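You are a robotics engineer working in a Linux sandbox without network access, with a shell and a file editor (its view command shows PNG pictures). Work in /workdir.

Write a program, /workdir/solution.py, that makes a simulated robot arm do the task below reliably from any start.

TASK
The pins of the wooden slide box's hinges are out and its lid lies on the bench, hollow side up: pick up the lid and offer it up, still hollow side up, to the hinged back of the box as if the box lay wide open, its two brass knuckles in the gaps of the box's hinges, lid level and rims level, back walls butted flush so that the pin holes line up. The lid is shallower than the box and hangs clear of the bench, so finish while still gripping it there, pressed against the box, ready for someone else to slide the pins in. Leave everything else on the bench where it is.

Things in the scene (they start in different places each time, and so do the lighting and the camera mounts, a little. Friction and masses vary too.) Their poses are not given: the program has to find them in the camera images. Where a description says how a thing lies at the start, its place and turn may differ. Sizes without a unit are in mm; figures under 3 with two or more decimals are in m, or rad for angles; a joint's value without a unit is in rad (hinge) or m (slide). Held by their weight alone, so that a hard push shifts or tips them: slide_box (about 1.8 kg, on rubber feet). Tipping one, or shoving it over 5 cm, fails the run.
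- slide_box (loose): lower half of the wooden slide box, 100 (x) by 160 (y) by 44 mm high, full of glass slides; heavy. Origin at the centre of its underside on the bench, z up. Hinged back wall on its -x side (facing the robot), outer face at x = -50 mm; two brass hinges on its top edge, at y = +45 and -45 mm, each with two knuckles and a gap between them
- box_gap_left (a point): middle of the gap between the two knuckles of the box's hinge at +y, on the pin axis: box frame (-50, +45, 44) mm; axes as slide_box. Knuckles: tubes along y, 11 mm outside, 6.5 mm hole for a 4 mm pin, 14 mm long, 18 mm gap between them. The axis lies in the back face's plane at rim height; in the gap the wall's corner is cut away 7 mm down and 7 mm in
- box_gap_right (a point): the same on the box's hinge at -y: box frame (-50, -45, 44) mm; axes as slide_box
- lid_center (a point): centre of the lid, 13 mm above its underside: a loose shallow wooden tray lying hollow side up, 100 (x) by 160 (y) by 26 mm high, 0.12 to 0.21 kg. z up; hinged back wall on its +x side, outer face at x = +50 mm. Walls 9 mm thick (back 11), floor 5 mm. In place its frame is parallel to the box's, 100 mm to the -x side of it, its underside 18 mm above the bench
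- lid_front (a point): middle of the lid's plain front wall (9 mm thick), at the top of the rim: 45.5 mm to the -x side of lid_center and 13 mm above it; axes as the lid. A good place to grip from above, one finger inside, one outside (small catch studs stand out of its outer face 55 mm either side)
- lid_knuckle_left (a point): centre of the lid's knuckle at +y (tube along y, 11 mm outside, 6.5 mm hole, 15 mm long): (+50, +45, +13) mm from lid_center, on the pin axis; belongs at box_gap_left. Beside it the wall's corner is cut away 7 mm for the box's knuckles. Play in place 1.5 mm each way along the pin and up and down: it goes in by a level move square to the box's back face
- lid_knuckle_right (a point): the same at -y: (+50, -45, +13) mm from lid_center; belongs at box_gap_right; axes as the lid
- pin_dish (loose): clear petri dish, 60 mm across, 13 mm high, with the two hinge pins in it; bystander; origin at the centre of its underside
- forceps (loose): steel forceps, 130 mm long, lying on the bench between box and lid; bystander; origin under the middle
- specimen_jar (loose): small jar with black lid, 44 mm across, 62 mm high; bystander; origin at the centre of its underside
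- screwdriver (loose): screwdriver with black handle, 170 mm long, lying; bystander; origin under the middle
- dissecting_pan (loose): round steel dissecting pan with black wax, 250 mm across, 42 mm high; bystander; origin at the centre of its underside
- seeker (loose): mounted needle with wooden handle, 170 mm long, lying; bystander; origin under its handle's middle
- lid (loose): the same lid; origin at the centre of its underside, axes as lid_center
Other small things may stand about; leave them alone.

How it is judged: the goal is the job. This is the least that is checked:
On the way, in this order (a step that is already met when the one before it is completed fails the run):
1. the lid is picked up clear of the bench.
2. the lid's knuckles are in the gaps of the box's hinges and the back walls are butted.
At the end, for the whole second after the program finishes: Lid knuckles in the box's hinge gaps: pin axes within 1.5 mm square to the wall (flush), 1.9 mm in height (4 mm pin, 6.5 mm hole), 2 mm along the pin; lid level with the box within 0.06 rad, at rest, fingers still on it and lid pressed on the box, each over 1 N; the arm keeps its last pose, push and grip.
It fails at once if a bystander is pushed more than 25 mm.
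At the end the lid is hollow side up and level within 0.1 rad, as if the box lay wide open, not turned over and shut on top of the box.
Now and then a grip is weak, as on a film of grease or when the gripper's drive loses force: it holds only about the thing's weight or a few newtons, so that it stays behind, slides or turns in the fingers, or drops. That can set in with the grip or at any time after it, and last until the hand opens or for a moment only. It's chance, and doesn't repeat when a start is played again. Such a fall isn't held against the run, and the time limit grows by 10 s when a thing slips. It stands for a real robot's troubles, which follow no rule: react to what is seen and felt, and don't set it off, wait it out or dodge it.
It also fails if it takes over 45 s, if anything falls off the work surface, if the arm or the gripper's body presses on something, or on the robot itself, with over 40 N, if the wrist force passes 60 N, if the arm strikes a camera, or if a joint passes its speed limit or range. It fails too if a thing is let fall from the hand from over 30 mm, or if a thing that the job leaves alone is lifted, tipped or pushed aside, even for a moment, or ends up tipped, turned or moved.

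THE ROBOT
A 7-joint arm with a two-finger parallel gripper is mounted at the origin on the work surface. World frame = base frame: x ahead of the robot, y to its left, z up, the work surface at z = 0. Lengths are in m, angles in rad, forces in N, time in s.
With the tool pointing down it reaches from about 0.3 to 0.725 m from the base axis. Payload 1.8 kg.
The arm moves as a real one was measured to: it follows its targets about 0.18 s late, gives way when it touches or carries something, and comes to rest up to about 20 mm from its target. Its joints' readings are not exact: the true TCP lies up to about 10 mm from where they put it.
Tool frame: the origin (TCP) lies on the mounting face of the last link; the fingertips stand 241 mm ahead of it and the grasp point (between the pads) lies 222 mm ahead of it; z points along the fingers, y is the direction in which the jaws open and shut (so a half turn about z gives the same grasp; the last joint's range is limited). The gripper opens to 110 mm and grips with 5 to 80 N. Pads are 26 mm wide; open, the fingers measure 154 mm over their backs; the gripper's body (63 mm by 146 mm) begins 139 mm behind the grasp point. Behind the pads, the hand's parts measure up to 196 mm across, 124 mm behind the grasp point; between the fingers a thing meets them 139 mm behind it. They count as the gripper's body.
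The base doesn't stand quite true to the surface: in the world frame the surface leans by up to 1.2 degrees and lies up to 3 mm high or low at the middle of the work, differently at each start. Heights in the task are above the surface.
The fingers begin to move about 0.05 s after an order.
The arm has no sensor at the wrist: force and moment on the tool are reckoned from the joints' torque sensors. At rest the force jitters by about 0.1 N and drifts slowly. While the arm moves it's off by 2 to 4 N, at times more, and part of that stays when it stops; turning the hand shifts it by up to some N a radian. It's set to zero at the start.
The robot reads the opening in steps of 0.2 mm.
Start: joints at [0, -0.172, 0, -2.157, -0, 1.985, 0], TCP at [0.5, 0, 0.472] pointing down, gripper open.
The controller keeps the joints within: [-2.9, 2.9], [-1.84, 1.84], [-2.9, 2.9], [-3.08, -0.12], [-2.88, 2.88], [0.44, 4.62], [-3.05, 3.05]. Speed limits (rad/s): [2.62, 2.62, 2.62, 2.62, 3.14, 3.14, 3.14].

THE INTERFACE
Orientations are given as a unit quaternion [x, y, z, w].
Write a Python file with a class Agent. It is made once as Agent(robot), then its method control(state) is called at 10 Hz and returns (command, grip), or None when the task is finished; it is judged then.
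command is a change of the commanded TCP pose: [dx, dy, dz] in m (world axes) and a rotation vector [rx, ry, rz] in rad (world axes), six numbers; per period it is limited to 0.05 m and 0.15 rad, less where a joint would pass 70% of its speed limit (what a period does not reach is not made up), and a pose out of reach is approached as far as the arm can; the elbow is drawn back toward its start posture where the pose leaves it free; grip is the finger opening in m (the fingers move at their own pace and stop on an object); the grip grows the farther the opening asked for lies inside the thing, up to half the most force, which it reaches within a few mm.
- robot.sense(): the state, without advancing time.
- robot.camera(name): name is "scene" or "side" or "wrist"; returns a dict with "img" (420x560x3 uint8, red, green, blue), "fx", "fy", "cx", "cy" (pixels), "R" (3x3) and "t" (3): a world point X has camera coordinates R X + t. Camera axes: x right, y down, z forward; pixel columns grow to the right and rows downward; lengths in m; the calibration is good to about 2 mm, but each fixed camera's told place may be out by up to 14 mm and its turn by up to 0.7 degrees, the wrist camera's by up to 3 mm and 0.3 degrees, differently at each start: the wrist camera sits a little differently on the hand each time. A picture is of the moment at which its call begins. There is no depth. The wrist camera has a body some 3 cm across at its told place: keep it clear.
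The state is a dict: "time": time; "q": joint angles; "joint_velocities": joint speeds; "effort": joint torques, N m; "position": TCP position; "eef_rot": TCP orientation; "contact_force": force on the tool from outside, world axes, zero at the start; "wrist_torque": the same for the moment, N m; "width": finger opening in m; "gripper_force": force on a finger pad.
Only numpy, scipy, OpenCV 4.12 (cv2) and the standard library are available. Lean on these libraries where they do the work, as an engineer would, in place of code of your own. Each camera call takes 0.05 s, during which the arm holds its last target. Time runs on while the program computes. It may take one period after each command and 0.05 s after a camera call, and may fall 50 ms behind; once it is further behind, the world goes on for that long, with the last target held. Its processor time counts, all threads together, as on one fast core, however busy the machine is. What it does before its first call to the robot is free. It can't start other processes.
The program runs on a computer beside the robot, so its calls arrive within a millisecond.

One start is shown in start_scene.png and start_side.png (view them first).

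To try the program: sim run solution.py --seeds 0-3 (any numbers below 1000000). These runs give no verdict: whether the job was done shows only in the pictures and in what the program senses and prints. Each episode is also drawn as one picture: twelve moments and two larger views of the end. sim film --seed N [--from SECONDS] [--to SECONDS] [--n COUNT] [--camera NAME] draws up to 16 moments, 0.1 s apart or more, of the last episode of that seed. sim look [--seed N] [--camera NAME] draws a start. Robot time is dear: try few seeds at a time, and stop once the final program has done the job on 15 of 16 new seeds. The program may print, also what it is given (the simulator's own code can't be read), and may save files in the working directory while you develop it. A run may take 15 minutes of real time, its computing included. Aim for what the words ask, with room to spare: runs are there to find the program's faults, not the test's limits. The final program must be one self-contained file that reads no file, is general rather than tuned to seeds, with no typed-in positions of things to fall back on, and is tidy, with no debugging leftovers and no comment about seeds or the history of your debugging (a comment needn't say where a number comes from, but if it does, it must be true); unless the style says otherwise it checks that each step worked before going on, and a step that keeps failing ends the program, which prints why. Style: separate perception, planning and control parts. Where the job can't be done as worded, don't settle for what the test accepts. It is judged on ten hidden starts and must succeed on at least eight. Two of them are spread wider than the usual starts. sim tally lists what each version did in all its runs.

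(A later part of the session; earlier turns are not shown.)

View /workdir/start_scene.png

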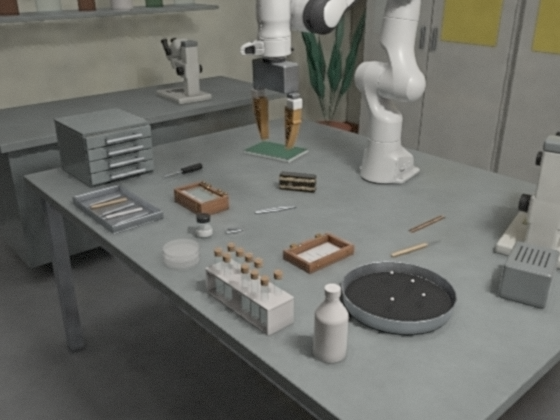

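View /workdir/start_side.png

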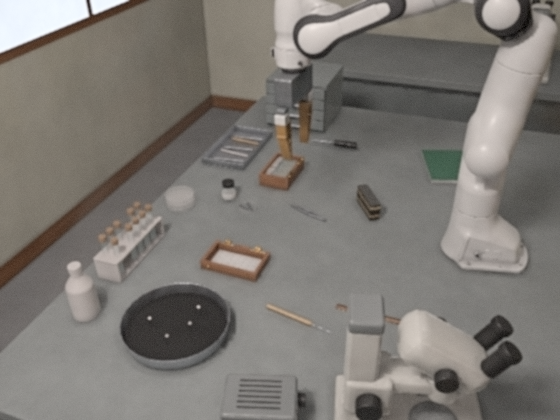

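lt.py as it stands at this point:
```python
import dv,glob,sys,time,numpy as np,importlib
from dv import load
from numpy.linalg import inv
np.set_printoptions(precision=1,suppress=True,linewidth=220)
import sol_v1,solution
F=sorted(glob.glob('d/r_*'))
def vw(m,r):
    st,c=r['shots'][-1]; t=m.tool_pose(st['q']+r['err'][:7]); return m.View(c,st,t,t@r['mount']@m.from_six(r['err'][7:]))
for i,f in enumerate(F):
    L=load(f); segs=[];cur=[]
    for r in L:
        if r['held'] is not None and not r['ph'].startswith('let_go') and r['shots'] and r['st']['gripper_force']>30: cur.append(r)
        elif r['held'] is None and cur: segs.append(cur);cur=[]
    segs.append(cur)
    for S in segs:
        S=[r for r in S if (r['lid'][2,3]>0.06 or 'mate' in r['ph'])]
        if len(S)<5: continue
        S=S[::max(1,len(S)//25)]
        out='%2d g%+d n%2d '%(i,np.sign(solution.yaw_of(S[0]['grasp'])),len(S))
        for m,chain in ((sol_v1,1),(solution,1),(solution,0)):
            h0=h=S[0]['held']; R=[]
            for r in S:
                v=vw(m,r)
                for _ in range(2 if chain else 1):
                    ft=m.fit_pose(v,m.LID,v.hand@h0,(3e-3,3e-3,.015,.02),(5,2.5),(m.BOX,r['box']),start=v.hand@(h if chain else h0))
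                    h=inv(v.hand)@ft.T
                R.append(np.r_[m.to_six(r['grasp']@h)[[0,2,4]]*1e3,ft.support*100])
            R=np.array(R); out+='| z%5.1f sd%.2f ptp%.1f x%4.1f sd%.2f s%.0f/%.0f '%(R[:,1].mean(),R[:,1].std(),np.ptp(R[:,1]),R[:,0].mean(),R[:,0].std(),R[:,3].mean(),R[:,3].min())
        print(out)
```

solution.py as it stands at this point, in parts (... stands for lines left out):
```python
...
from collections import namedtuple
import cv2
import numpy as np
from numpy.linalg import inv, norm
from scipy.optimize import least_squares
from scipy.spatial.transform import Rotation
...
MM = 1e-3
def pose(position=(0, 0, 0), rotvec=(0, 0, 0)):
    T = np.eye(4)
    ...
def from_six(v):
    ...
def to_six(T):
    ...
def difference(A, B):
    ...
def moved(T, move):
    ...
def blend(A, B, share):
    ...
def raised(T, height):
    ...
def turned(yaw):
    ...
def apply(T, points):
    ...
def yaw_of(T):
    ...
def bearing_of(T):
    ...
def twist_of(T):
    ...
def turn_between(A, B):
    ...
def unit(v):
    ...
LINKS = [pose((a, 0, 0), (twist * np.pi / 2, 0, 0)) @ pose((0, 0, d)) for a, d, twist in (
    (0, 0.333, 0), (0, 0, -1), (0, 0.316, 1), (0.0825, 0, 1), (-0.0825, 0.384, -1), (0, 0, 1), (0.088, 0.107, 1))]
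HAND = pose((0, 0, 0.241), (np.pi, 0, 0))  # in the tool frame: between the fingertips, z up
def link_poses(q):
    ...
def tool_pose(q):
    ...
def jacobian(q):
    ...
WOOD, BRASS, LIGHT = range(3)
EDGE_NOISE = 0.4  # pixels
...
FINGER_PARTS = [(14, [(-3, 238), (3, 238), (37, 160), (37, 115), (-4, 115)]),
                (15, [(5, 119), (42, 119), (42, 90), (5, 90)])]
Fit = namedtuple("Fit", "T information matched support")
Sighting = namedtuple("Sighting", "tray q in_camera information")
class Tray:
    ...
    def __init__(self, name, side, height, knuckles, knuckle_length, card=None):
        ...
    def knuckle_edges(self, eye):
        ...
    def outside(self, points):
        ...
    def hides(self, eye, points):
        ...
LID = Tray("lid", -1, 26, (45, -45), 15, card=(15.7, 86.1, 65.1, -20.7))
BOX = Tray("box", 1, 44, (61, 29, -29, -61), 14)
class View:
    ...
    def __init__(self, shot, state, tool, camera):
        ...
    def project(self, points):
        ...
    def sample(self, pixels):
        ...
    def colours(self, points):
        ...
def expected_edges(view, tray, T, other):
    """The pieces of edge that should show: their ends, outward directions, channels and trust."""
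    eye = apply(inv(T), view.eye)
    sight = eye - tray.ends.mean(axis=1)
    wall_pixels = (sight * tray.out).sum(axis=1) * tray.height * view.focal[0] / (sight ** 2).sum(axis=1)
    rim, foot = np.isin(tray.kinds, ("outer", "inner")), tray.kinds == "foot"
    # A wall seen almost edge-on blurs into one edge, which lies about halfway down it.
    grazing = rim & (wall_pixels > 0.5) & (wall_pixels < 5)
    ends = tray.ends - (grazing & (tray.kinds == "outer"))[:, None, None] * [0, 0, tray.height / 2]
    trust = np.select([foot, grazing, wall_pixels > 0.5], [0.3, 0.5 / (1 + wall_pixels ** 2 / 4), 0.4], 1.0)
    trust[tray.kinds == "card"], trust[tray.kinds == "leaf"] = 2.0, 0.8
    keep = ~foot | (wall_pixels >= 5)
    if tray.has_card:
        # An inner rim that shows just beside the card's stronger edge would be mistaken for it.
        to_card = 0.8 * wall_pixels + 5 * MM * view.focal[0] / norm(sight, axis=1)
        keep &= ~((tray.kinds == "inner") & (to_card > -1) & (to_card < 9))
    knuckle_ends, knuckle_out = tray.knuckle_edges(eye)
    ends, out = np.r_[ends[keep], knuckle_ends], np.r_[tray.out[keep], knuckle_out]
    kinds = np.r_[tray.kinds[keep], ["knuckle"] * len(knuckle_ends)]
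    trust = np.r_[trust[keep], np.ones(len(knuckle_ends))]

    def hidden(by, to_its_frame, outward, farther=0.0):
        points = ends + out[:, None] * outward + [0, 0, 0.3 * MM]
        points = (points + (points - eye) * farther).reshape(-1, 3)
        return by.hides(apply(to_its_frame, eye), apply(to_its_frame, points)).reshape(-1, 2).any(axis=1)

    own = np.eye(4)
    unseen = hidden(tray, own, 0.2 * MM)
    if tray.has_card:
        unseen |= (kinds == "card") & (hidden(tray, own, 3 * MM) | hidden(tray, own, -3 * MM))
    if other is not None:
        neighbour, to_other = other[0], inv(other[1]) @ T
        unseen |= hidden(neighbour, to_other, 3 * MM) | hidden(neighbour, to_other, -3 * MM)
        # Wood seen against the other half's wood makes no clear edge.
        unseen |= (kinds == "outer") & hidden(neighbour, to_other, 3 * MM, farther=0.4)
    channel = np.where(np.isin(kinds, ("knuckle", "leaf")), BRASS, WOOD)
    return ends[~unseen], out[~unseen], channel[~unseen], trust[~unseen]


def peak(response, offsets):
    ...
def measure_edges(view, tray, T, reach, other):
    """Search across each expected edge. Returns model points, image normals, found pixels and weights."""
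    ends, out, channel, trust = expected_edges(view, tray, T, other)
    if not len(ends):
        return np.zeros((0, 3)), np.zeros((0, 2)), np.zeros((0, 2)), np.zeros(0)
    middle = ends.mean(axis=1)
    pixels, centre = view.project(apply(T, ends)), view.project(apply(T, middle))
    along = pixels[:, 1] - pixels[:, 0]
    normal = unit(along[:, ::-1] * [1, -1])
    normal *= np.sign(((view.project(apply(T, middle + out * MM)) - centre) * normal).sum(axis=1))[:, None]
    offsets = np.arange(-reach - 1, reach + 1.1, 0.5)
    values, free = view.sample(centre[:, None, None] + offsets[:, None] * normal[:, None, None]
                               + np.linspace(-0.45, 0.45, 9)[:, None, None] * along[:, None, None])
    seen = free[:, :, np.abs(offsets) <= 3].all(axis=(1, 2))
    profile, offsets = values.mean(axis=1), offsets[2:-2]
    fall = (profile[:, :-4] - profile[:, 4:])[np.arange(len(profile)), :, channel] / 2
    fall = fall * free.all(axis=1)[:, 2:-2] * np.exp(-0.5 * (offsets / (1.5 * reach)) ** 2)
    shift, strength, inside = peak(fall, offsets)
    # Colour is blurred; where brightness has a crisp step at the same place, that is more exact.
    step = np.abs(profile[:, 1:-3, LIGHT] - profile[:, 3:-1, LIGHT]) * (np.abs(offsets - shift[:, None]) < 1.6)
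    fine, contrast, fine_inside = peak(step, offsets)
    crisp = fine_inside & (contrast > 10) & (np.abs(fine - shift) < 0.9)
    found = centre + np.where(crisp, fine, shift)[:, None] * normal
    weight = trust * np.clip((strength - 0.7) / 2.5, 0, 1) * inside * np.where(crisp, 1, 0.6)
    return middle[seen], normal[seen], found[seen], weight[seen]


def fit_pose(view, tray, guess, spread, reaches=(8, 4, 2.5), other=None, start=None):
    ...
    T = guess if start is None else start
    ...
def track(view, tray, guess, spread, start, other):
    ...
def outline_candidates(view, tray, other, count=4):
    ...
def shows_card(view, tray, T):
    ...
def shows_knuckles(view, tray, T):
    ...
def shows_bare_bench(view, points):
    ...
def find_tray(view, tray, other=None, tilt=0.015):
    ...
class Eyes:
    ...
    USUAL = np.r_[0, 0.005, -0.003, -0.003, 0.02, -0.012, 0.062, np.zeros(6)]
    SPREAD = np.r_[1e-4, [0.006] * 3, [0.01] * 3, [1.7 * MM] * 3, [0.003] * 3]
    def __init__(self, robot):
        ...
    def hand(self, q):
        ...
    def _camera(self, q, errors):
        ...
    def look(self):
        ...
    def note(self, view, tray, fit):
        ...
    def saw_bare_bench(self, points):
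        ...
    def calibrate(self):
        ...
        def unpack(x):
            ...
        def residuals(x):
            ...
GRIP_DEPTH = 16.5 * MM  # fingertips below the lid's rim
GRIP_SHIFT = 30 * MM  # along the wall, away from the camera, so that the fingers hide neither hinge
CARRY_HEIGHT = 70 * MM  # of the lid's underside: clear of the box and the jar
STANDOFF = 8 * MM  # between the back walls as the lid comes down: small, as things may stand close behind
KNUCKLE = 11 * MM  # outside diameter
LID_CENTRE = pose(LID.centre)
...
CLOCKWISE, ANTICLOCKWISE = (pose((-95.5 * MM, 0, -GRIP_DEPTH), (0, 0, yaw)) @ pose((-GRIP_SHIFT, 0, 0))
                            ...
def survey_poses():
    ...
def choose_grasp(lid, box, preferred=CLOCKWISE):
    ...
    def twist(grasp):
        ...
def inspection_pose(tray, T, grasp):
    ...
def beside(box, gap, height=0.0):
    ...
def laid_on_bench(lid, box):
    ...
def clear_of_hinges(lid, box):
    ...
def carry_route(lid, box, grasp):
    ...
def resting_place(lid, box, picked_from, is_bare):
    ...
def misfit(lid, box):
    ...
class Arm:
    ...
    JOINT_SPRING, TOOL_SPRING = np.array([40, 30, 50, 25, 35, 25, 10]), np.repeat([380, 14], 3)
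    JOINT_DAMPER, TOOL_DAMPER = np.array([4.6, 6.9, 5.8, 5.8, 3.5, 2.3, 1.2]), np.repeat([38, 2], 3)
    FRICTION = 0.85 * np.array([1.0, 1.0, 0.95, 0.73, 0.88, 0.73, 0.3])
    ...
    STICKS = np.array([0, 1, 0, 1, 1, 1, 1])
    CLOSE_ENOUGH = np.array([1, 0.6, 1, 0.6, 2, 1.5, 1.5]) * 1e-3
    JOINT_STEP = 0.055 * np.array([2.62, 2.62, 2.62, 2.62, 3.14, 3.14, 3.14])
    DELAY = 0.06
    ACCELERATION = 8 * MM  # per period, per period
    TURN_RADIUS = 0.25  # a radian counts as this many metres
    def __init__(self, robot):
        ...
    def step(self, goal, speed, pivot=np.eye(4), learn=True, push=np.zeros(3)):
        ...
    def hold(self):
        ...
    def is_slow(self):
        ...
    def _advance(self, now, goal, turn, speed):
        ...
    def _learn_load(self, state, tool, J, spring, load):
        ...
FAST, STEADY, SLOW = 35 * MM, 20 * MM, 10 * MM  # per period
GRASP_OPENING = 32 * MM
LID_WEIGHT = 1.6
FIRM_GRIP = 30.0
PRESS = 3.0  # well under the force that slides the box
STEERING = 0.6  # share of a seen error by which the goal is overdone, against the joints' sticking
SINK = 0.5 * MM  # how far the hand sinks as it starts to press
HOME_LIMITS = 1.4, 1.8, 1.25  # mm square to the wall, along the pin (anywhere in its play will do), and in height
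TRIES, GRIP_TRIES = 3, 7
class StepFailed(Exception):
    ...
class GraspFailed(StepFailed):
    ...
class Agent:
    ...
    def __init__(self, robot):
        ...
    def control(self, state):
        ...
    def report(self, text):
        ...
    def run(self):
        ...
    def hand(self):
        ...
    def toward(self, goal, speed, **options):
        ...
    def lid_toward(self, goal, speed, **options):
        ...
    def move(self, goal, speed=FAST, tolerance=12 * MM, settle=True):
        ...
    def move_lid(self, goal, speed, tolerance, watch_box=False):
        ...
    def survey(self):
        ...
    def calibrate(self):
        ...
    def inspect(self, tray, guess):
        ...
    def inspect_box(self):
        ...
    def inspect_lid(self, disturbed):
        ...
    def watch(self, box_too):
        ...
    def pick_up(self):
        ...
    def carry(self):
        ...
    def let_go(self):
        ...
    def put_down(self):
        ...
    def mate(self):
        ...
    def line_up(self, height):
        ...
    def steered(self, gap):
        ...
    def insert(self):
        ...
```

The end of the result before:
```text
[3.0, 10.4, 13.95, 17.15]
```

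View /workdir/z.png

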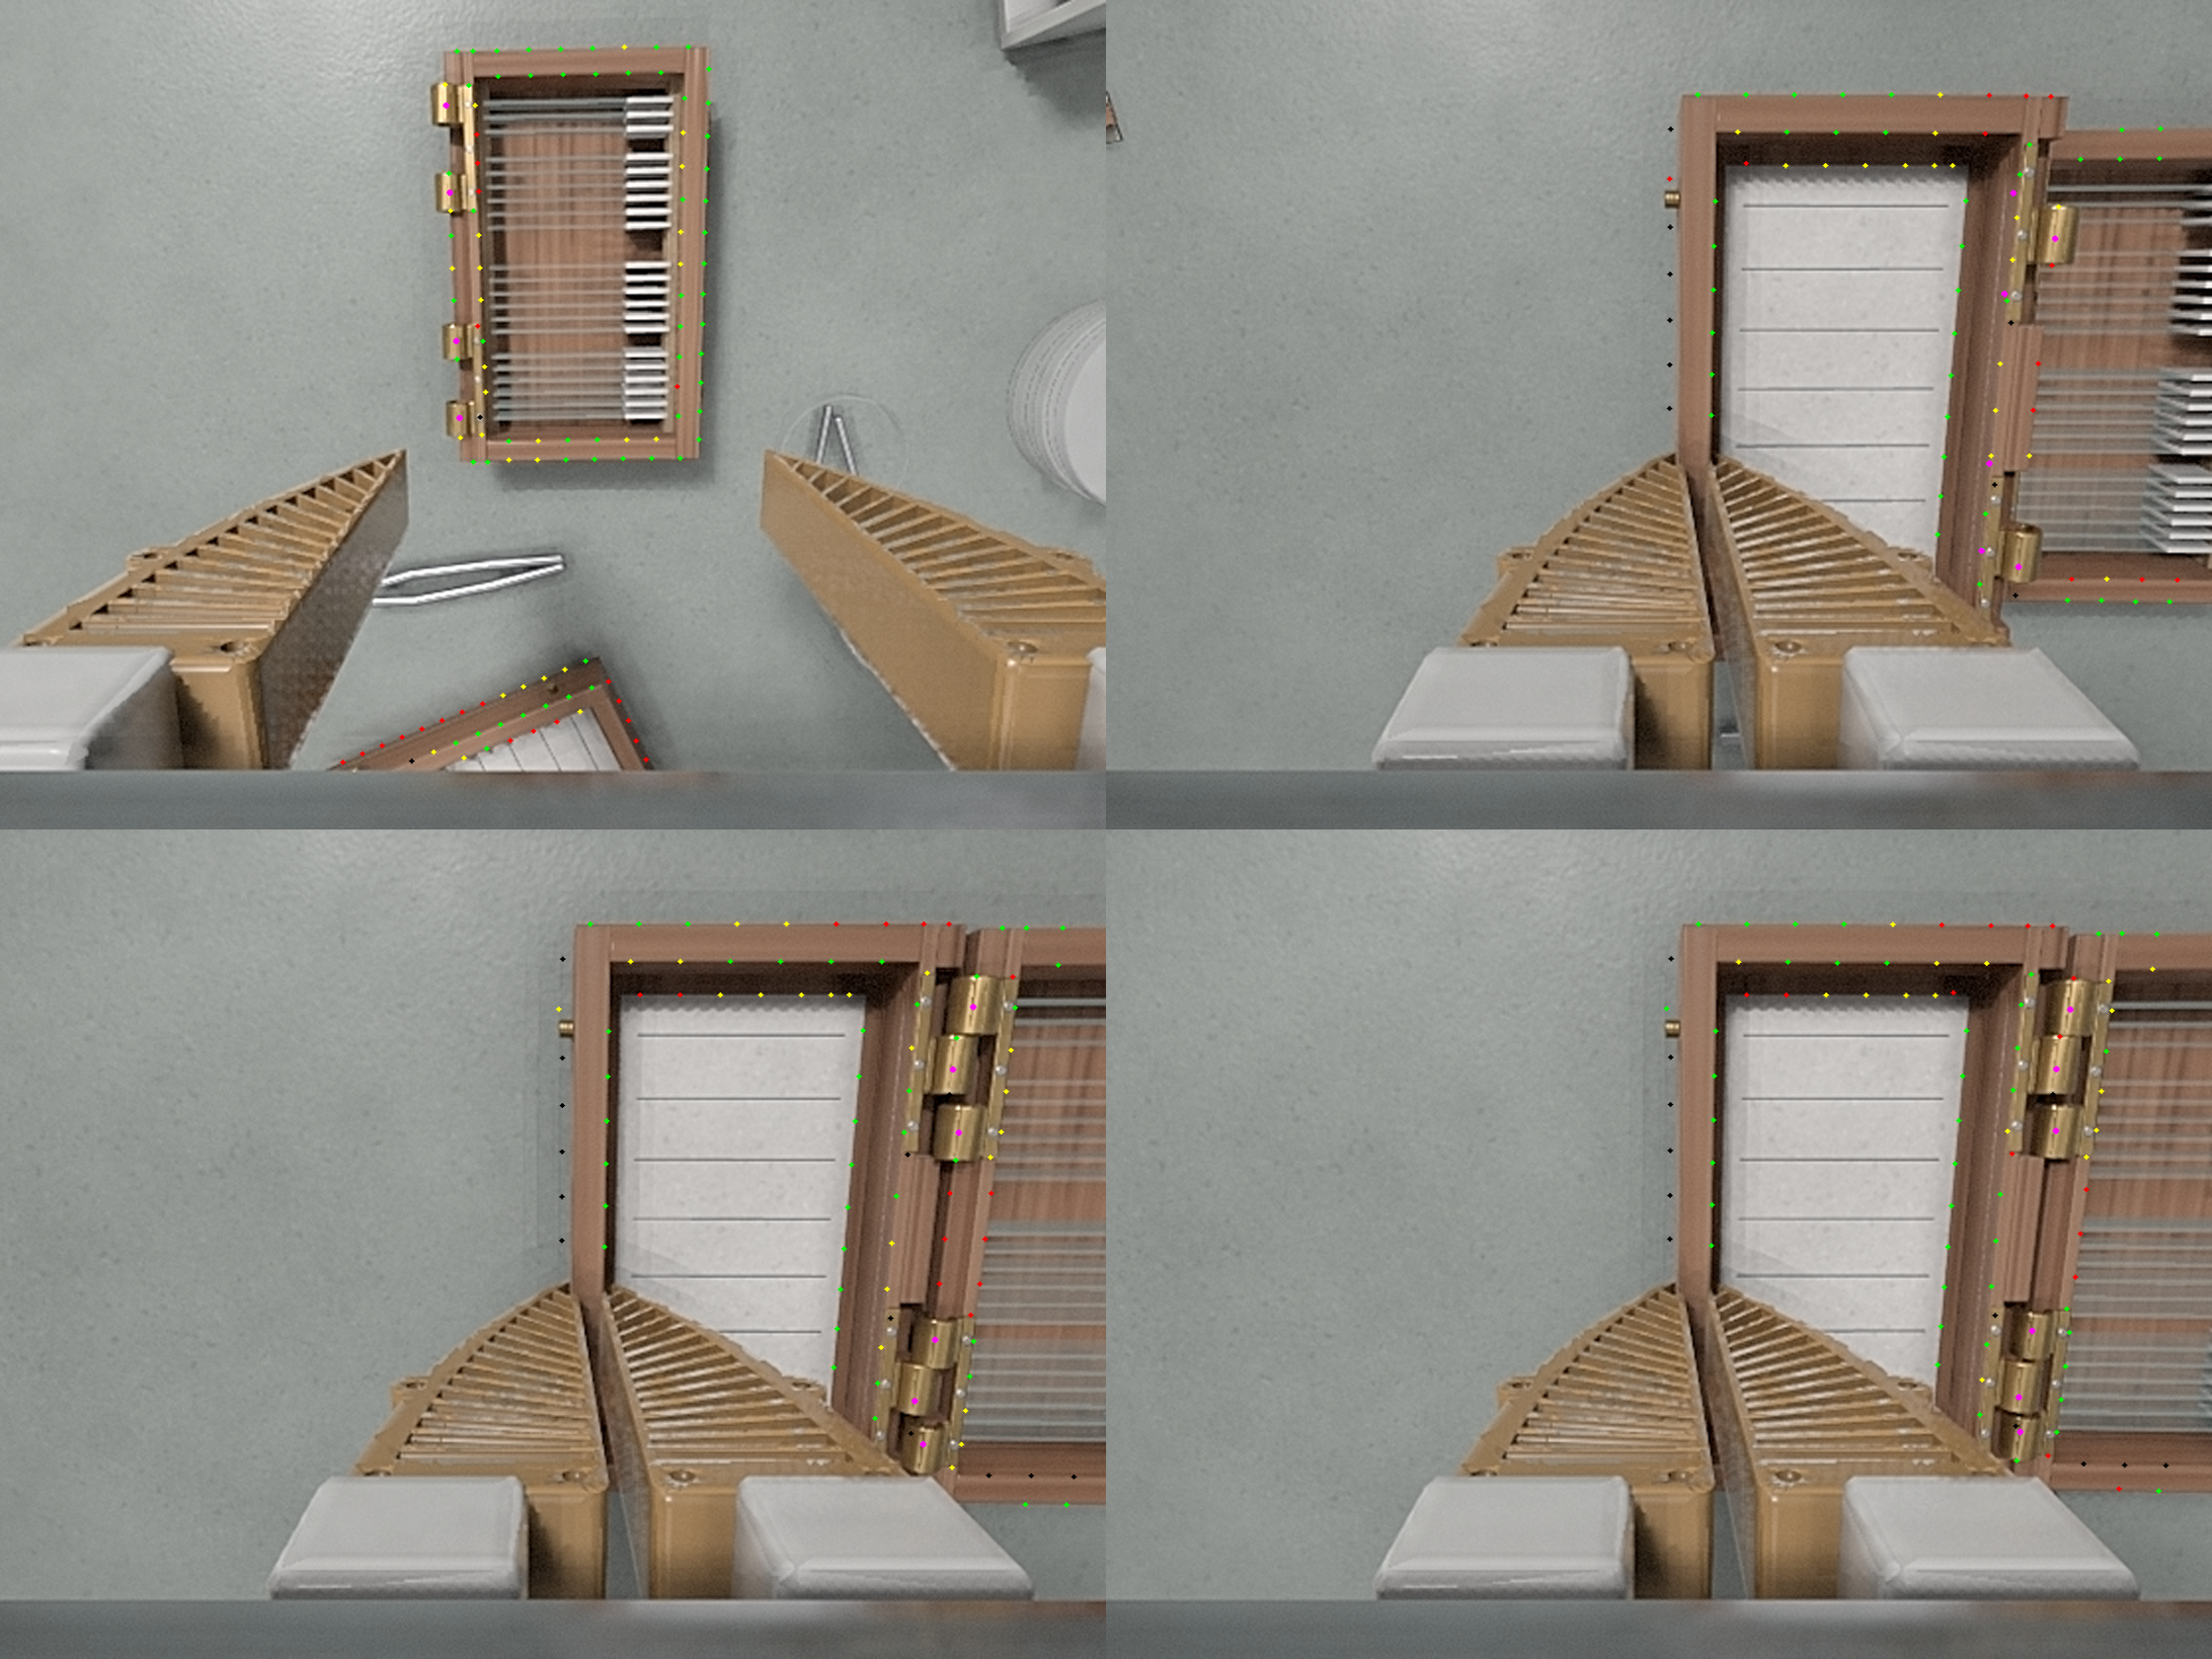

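```bash
cd /workdir && cp solution.py sol_v1.py && python3 - <<'E'
s=open('solution.py').read()
def rep(a,b):
    global s
    assert s.count(a)==1,(s.count(a),a)
    s=s.replace(a,b)
rep('''    channel = np.where(np.isin(kinds, ("knuckle", "leaf")), BRASS, WOOD)
    return ends[~unseen], out[~unseen], channel[~unseen], trust[~unseen]
''','''    mix = np.eye(3)[np.where(np.isin(kinds, ("knuckle", "leaf")), BRASS, WOOD)]
    mix[kinds == "card", LIGHT] = -0.25  # a step up to white, unlike the step from a rim into its shadow
    return ends[~unseen], out[~unseen], mix[~unseen], trust[~unseen]
''')
rep('their ends, outward directions, channels and trust."""','their ends, outward directions, channel mixes and trust."""')
rep('ends, out, channel, trust = expected','ends, out, mix, trust = expected')
rep('''    fall = (profile[:, :-4] - profile[:, 4:])[np.arange(len(profile)), :, channel] / 2
''','''    fall = ((profile[:, :-4] - profile[:, 4:]) * mix[:, None]).sum(axis=2) / 2
''')
open('solution.py','w').write(s)
t=open('lt.py').read().replace("((sol_v1,1),(solution,1),(solution,0))","((sol_v1,0),(solution,0))").replace("(5,2.5)","(5,3,2.5)").replace("[[0,2,4]]*1e3","[[0,2,1]]*1e3").replace("s%.0f/%.0f '%(","y%4.1f s%.0f/%.0f '%(").replace("R[:,0].std(),","R[:,0].std(),R[:,2].mean(),")
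open('lt.py','w').write(t)
E
python3 lt.py; python3 dv.py -1 2.9 7.2 | grep -v "move " | cut -c1-100
```

```text
 0 g-1 n27 | z -0.8 sd0.08 ptp0.3 x-1.1 sd0.03 y 1.3 s93/91 | z -0.8 sd0.08 ptp0.3 x-1.1 sd0.03 y 1.3 s93/91 
 1 g-1 n27 | z -1.4 sd0.12 ptp0.5 x-0.1 sd0.05 y 1.6 s82/78 | z -1.4 sd0.11 ptp0.5 x-0.1 sd0.04 y 1.6 s82/78 
 2 g-1 n30 | z -0.6 sd0.06 ptp0.3 x 1.7 sd0.16 y 0.3 s81/74 | z -0.6 sd0.06 ptp0.3 x 1.7 sd0.16 y 0.3 s81/74 
 3 g-1 n49 | z -1.7 sd0.09 ptp0.4 x-0.3 sd0.04 y 1.3 s87/79 | z -1.7 sd0.09 ptp0.4 x-0.3 sd0.04 y 1.3 s87/79 
 4 g-1 n31 | z -0.4 sd0.07 ptp0.4 x-0.0 sd0.06 y-0.3 s95/91 | z -0.4 sd0.07 ptp0.4 x-0.0 sd0.06 y-0.3 s95/91 
 5 g-1 n28 | z -2.0 sd0.09 ptp0.4 x-0.0 sd0.04 y 1.6 s85/81 | z -2.0 sd0.09 ptp0.4 x-0.0 sd0.04 y 1.6 s85/80 
 6 g-1 n34 | z -0.1 sd0.09 ptp0.5 x 0.7 sd0.06 y 0.1 s83/78 | z -0.1 sd0.09 ptp0.5 x 0.7 sd0.06 y 0.0 s83/78 
 7 g-1 n49 | z -3.0 sd0.19 ptp0.8 x-0.8 sd0.07 y 1.2 s82/71 | z -2.9 sd0.15 ptp0.6 x-0.8 sd0.06 y 1.2 s82/73 
 8 g-1 n36 | z  0.6 sd0.14 ptp0.6 x-0.7 sd0.11 y-0.0 s87/81 | z  0.6 sd0.14 ptp0.6 x-0.7 sd0.11 y-0.0 s86/81 
 9 g-1 n33 | z -0.4 sd0.09 ptp0.3 x 0.4 sd0.05 y 1.8 s95/91 | z -0.4 sd0.09 ptp0.3 x 0.4 sd0.05 y 1.8 s95/91 
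10 g-1 n40 | z -1.4 sd0.26 ptp1.3 x-0.1 sd0.07 y 2.0 s89/84 | z -1.4 sd0.26 ptp1.3 x-0.1 sd0.07 y 2.0 s89/84 
11 g-1 n46 | z  0.6 sd0.34 ptp1.7 x-0.8 sd0.08 y-1.4 s86/82 | z  0.6 sd0.34 ptp1.7 x-0.8 sd0.08 y-1.4 s86/82 
12 g-1 n42 | z -0.6 sd0.31 ptp1.4 x 1.3 sd0.07 y-0.3 s92/88 | z -0.6 sd0.30 ptp1.4 x 1.3 sd0.07 y-0.3 s92/88 
13 g-1 n 5 | z  0.3 sd0.08 ptp0.2 x-0.7 sd0.03 y-1.0 s83/80 | z  0.2 sd0.07 ptp0.2 x-0.7 sd0.03 y-1.0 s83/80 
13 g-1 n16 | z -6.2 sd0.05 ptp0.2 x-1.0 sd0.04 y-1.0 s87/84 | z -6.2 sd0.05 ptp0.2 x-1.0 sd0.04 y-1.0 s87/84 
14 g-1 n16 | z -1.6 sd0.10 ptp0.3 x 1.3 sd0.04 y-0.4 s94/91 | z -1.6 sd0.10 ptp0.3 x 1.3 sd0.04 y-0.4 s94/91 
14 g-1 n15 | z -0.4 sd0.03 ptp0.1 x 1.2 sd0.02 y 0.9 s93/89 | z -0.4 sd0.03 ptp0.1 x 1.2 sd0.02 y 0.9 s93/89 
15 g-1 n48 | z  0.1 sd0.16 ptp0.7 x-1.2 sd0.05 y 0.7 s62/56 | z -0.2 sd0.15 ptp0.5 x-1.2 sd0.05 y 1.5 s62/59 
16 g+1 n 7 | z  0.7 sd0.11 ptp0.3 x 0.2 sd0.10 y 0.5 s96/92 | z  0.7 sd0.11 ptp0.3 x 0.2 sd0.10 y 0.5 s96/92 
17 g+1 n41 | z  0.1 sd0.21 ptp1.1 x 0.7 sd0.10 y-0.4 s90/85 | z  0.1 sd0.20 ptp1.1 x 0.7 sd0.11 y-0.4 s90/82 
18 g+1 n44 | z  0.6 sd0.36 ptp1.8 x-0.1 sd0.09 y-0.2 s93/87 | z  0.6 sd0.36 ptp1.8 x-0.1 sd0.09 y-0.2 s93/87 
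19 g-1 n 5 | z -0.1 sd0.05 ptp0.1 x-1.2 sd0.01 y-0.5 s96/89 | z -0.1 sd0.01 ptp0.0 x-1.2 sd0.00 y-0.5 s96/89 
20 g-1 n20 | z -0.2 sd0.09 ptp0.4 x-0.7 sd0.09 y 0.5 s85/81 | z -0.2 sd0.12 ptp0.5 x-0.7 sd0.09 y 0.5 s85/81 
20 g-1 n15 | z  0.2 sd0.06 ptp0.2 x-0.8 sd0.05 y-1.0 s85/79 | z  0.1 sd0.07 ptp0.2 x-0.8 sd0.06 y-1.0 s84/79 
21 g+1 n11 | z  0.8 sd0.06 ptp0.2 x 0.1 sd0.08 y 0.3 s93/87 | z  0.8 sd0.06 ptp0.2 x 0.1 sd0.08 y 0.3 s93/88 
21 g+1 n14 | z -1.4 sd0.08 ptp0.3 x 0.0 sd0.03 y-1.1 s93/85 | z -1.4 sd0.08 ptp0.3 x 0.0 sd0.03 y-1.1 s94/85 
22 g+1 n23 | z -0.2 sd0.14 ptp0.6 x-0.1 sd0.13 y-1.4 s91/83 | z -0.2 sd0.14 ptp0.6 x-0.1 sd0.13 y-1.4 s91/83 
23 g-1 n18 | z -0.8 sd0.10 ptp0.5 x 1.3 sd0.08 y 0.7 s93/88 | z -0.8 sd0.10 ptp0.5 x 1.3 sd0.07 y 0.7 s93/88 
24 g-1 n20 | z  0.3 sd0.31 ptp1.5 x-1.5 sd0.12 y-0.5 s89/80 | z  0.3 sd0.31 ptp1.5 x-1.5 sd0.12 y-0.5 s89/81 
24 g-1 n 7 | z  1.7 sd0.44 ptp1.4 x-1.5 sd0.05 y 0.5 s90/87 | z  1.7 sd0.42 ptp1.3 x-1.5 sd0.04 y 0.5 s89/87 
24 g-1 n 7 | z -1.6 sd0.45 ptp1.5 x-1.5 sd0.02 y 0.8 s90/86 | z -1.6 sd0.44 ptp1.4 x-1.5 sd0.02 y 0.8 s90/86 
25 g-1 n 6 | z  2.0 sd0.07 ptp0.2 x 1.9 sd0.07 y-0.0 s96/92 | z  2.0 sd0.07 ptp0.2 x 1.9 sd0.07 y 0.0 s96/92 
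25 g-1 n25 | z -1.8 sd0.17 ptp0.6 x 1.9 sd0.06 y 0.1 s93/88 | z -1.8 sd0.17 ptp0.6 x 1.9 sd0.06 y 0.1 s93/87 
26 g-1 n 6 | z -0.4 sd0.06 ptp0.2 x 0.2 sd0.05 y 0.9 s94/91 | z -0.3 sd0.03 ptp0.1 x 0.2 sd0.05 y 0.9 s96/92 
26 g-1 n16 | z -2.2 sd0.09 ptp0.3 x 0.1 sd0.06 y-0.9 s96/92 | z -2.2 sd0.09 ptp0.3 x 0.0 sd0.06 y-0.9 s96/91 
27 g-1 n18 | z  0.7 sd0.10 ptp0.5 x 0.5 sd0.08 y-1.1 s95/84 | z  0.7 sd0.10 ptp0.5 x 0.5 sd0.07 y-1.1 s95/84 
27 g-1 n23 | z  1.6 sd0.06 ptp0.2 x 0.4 sd0.02 y 1.0 s95/92 | z  1.6 sd0.05 ptp0.2 x 0.4 sd0.02 y 1.0 s94/92 
28 g-1 n33 | z -1.9 sd0.72 ptp1.9 x 0.3 sd0.06 y-0.2 s87/83 | z -1.9 sd0.72 ptp1.9 x 0.3 sd0.06 y-0.2 s87/83 
29 g-1 n28 | z -2.2 sd0.11 ptp0.5 x-0.0 sd0.16 y 0.7 s96/80 | z -2.2 sd0.11 ptp0.5 x-0.0 sd0.16 y 0.7 s96/80 
30 g+1 n27 | z  0.8 sd0.08 ptp0.3 x 0.6 sd0.06 y 0.2 s91/83 | z  0.8 sd0.08 ptp0.3 x 0.6 sd0.06 y 0.2 s91/83 
31 g+1 n46 | z  8.0 sd1.23 ptp7.3 x-3.5 sd0.25 y-0.3 s71/63 | z -0.8 sd0.76 ptp4.4 x 0.4 sd0.08 y 0.8 s96/84 
 3.00 spect_lid/inspect/moveb72/0.94 e[ 2.6  5.9 -4.8  6.2  4.1 13.7] F[-5.4  0.5  0.1]
 5.30 pick_up               l61/0.81 e[-3.2 -2.   9.1 -3.5 -0.5 -0.6] F[-0.9  3.2  1.3]
 5.45 pick_up               l62/0.83 e[-0.9 -0.3 15.1 -1.4  3.1 -0.9] F[-0.9 -1.1  0.2]
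 5.60 pick_up               l64/0.86 e[ 1.3 -0.5 24.4 -0.6  0.2 -1.9] F[-1.8 -0.7 -0.1]
 5.75 pick_up               l62/0.84 e[ 2.2 -0.9 28.  -0.7 -1.7 -2.4] F[-0.2 -0.7 -2.4]
 5.90 pick_up               l63/0.85 e[ 0.7 -1.  26.7 -0.4  0.2 -4. ] F[-2.5  1.4  0.3]
 6.05 pick_up               l63/0.86 e[-0.2 -1.6 22.2 -2.3  4.8 -4.8] F[-1.9  2.5  0.6]
 6.20 pick_up               l53/0.74 e[-0.3 -2.1 12.2 -2.7  5.1 -4.1] F[-1.2  1.  -1.7]
 6.35 pick_up               l58/0.81 e[-0.2 -2.1  3.7 -4.2  1.  -4.7] F[-2.   0.4  1.3]
 6.50 pick_up               l59/0.82 e[-0.5 -1.7 -0.4 -4.4  0.5 -3.9] F[-1.1  0.8 -0.2]
 6.65 pick_up                e[-0.3 -1.4 -0.6 -4.3 -0.1 -3.4] F[-1.7  0.8 -0.3]
 6.75 pick_up                e[-0.2 -1.1 -0.5 -3.8 -0.2 -3.6] F[-3.2  1.3 -2.4]
 6.85 pick_up                e[-0.1 -0.9 -0.5 -3.7 -0.2 -3.3] F[-2.9  1.  -2.9]
 6.95 carry/move_lid        l43/0.68 l43/0.68 rel[   25.1  -316.9    -9.7    -4.9   -43.2 -1151.3] h
 7.20 carry/move_lid        l43/0.68 rel[   25.1  -316.7    -9.6    -6.2   -44.2 -1151.2] held[ -3.5
```

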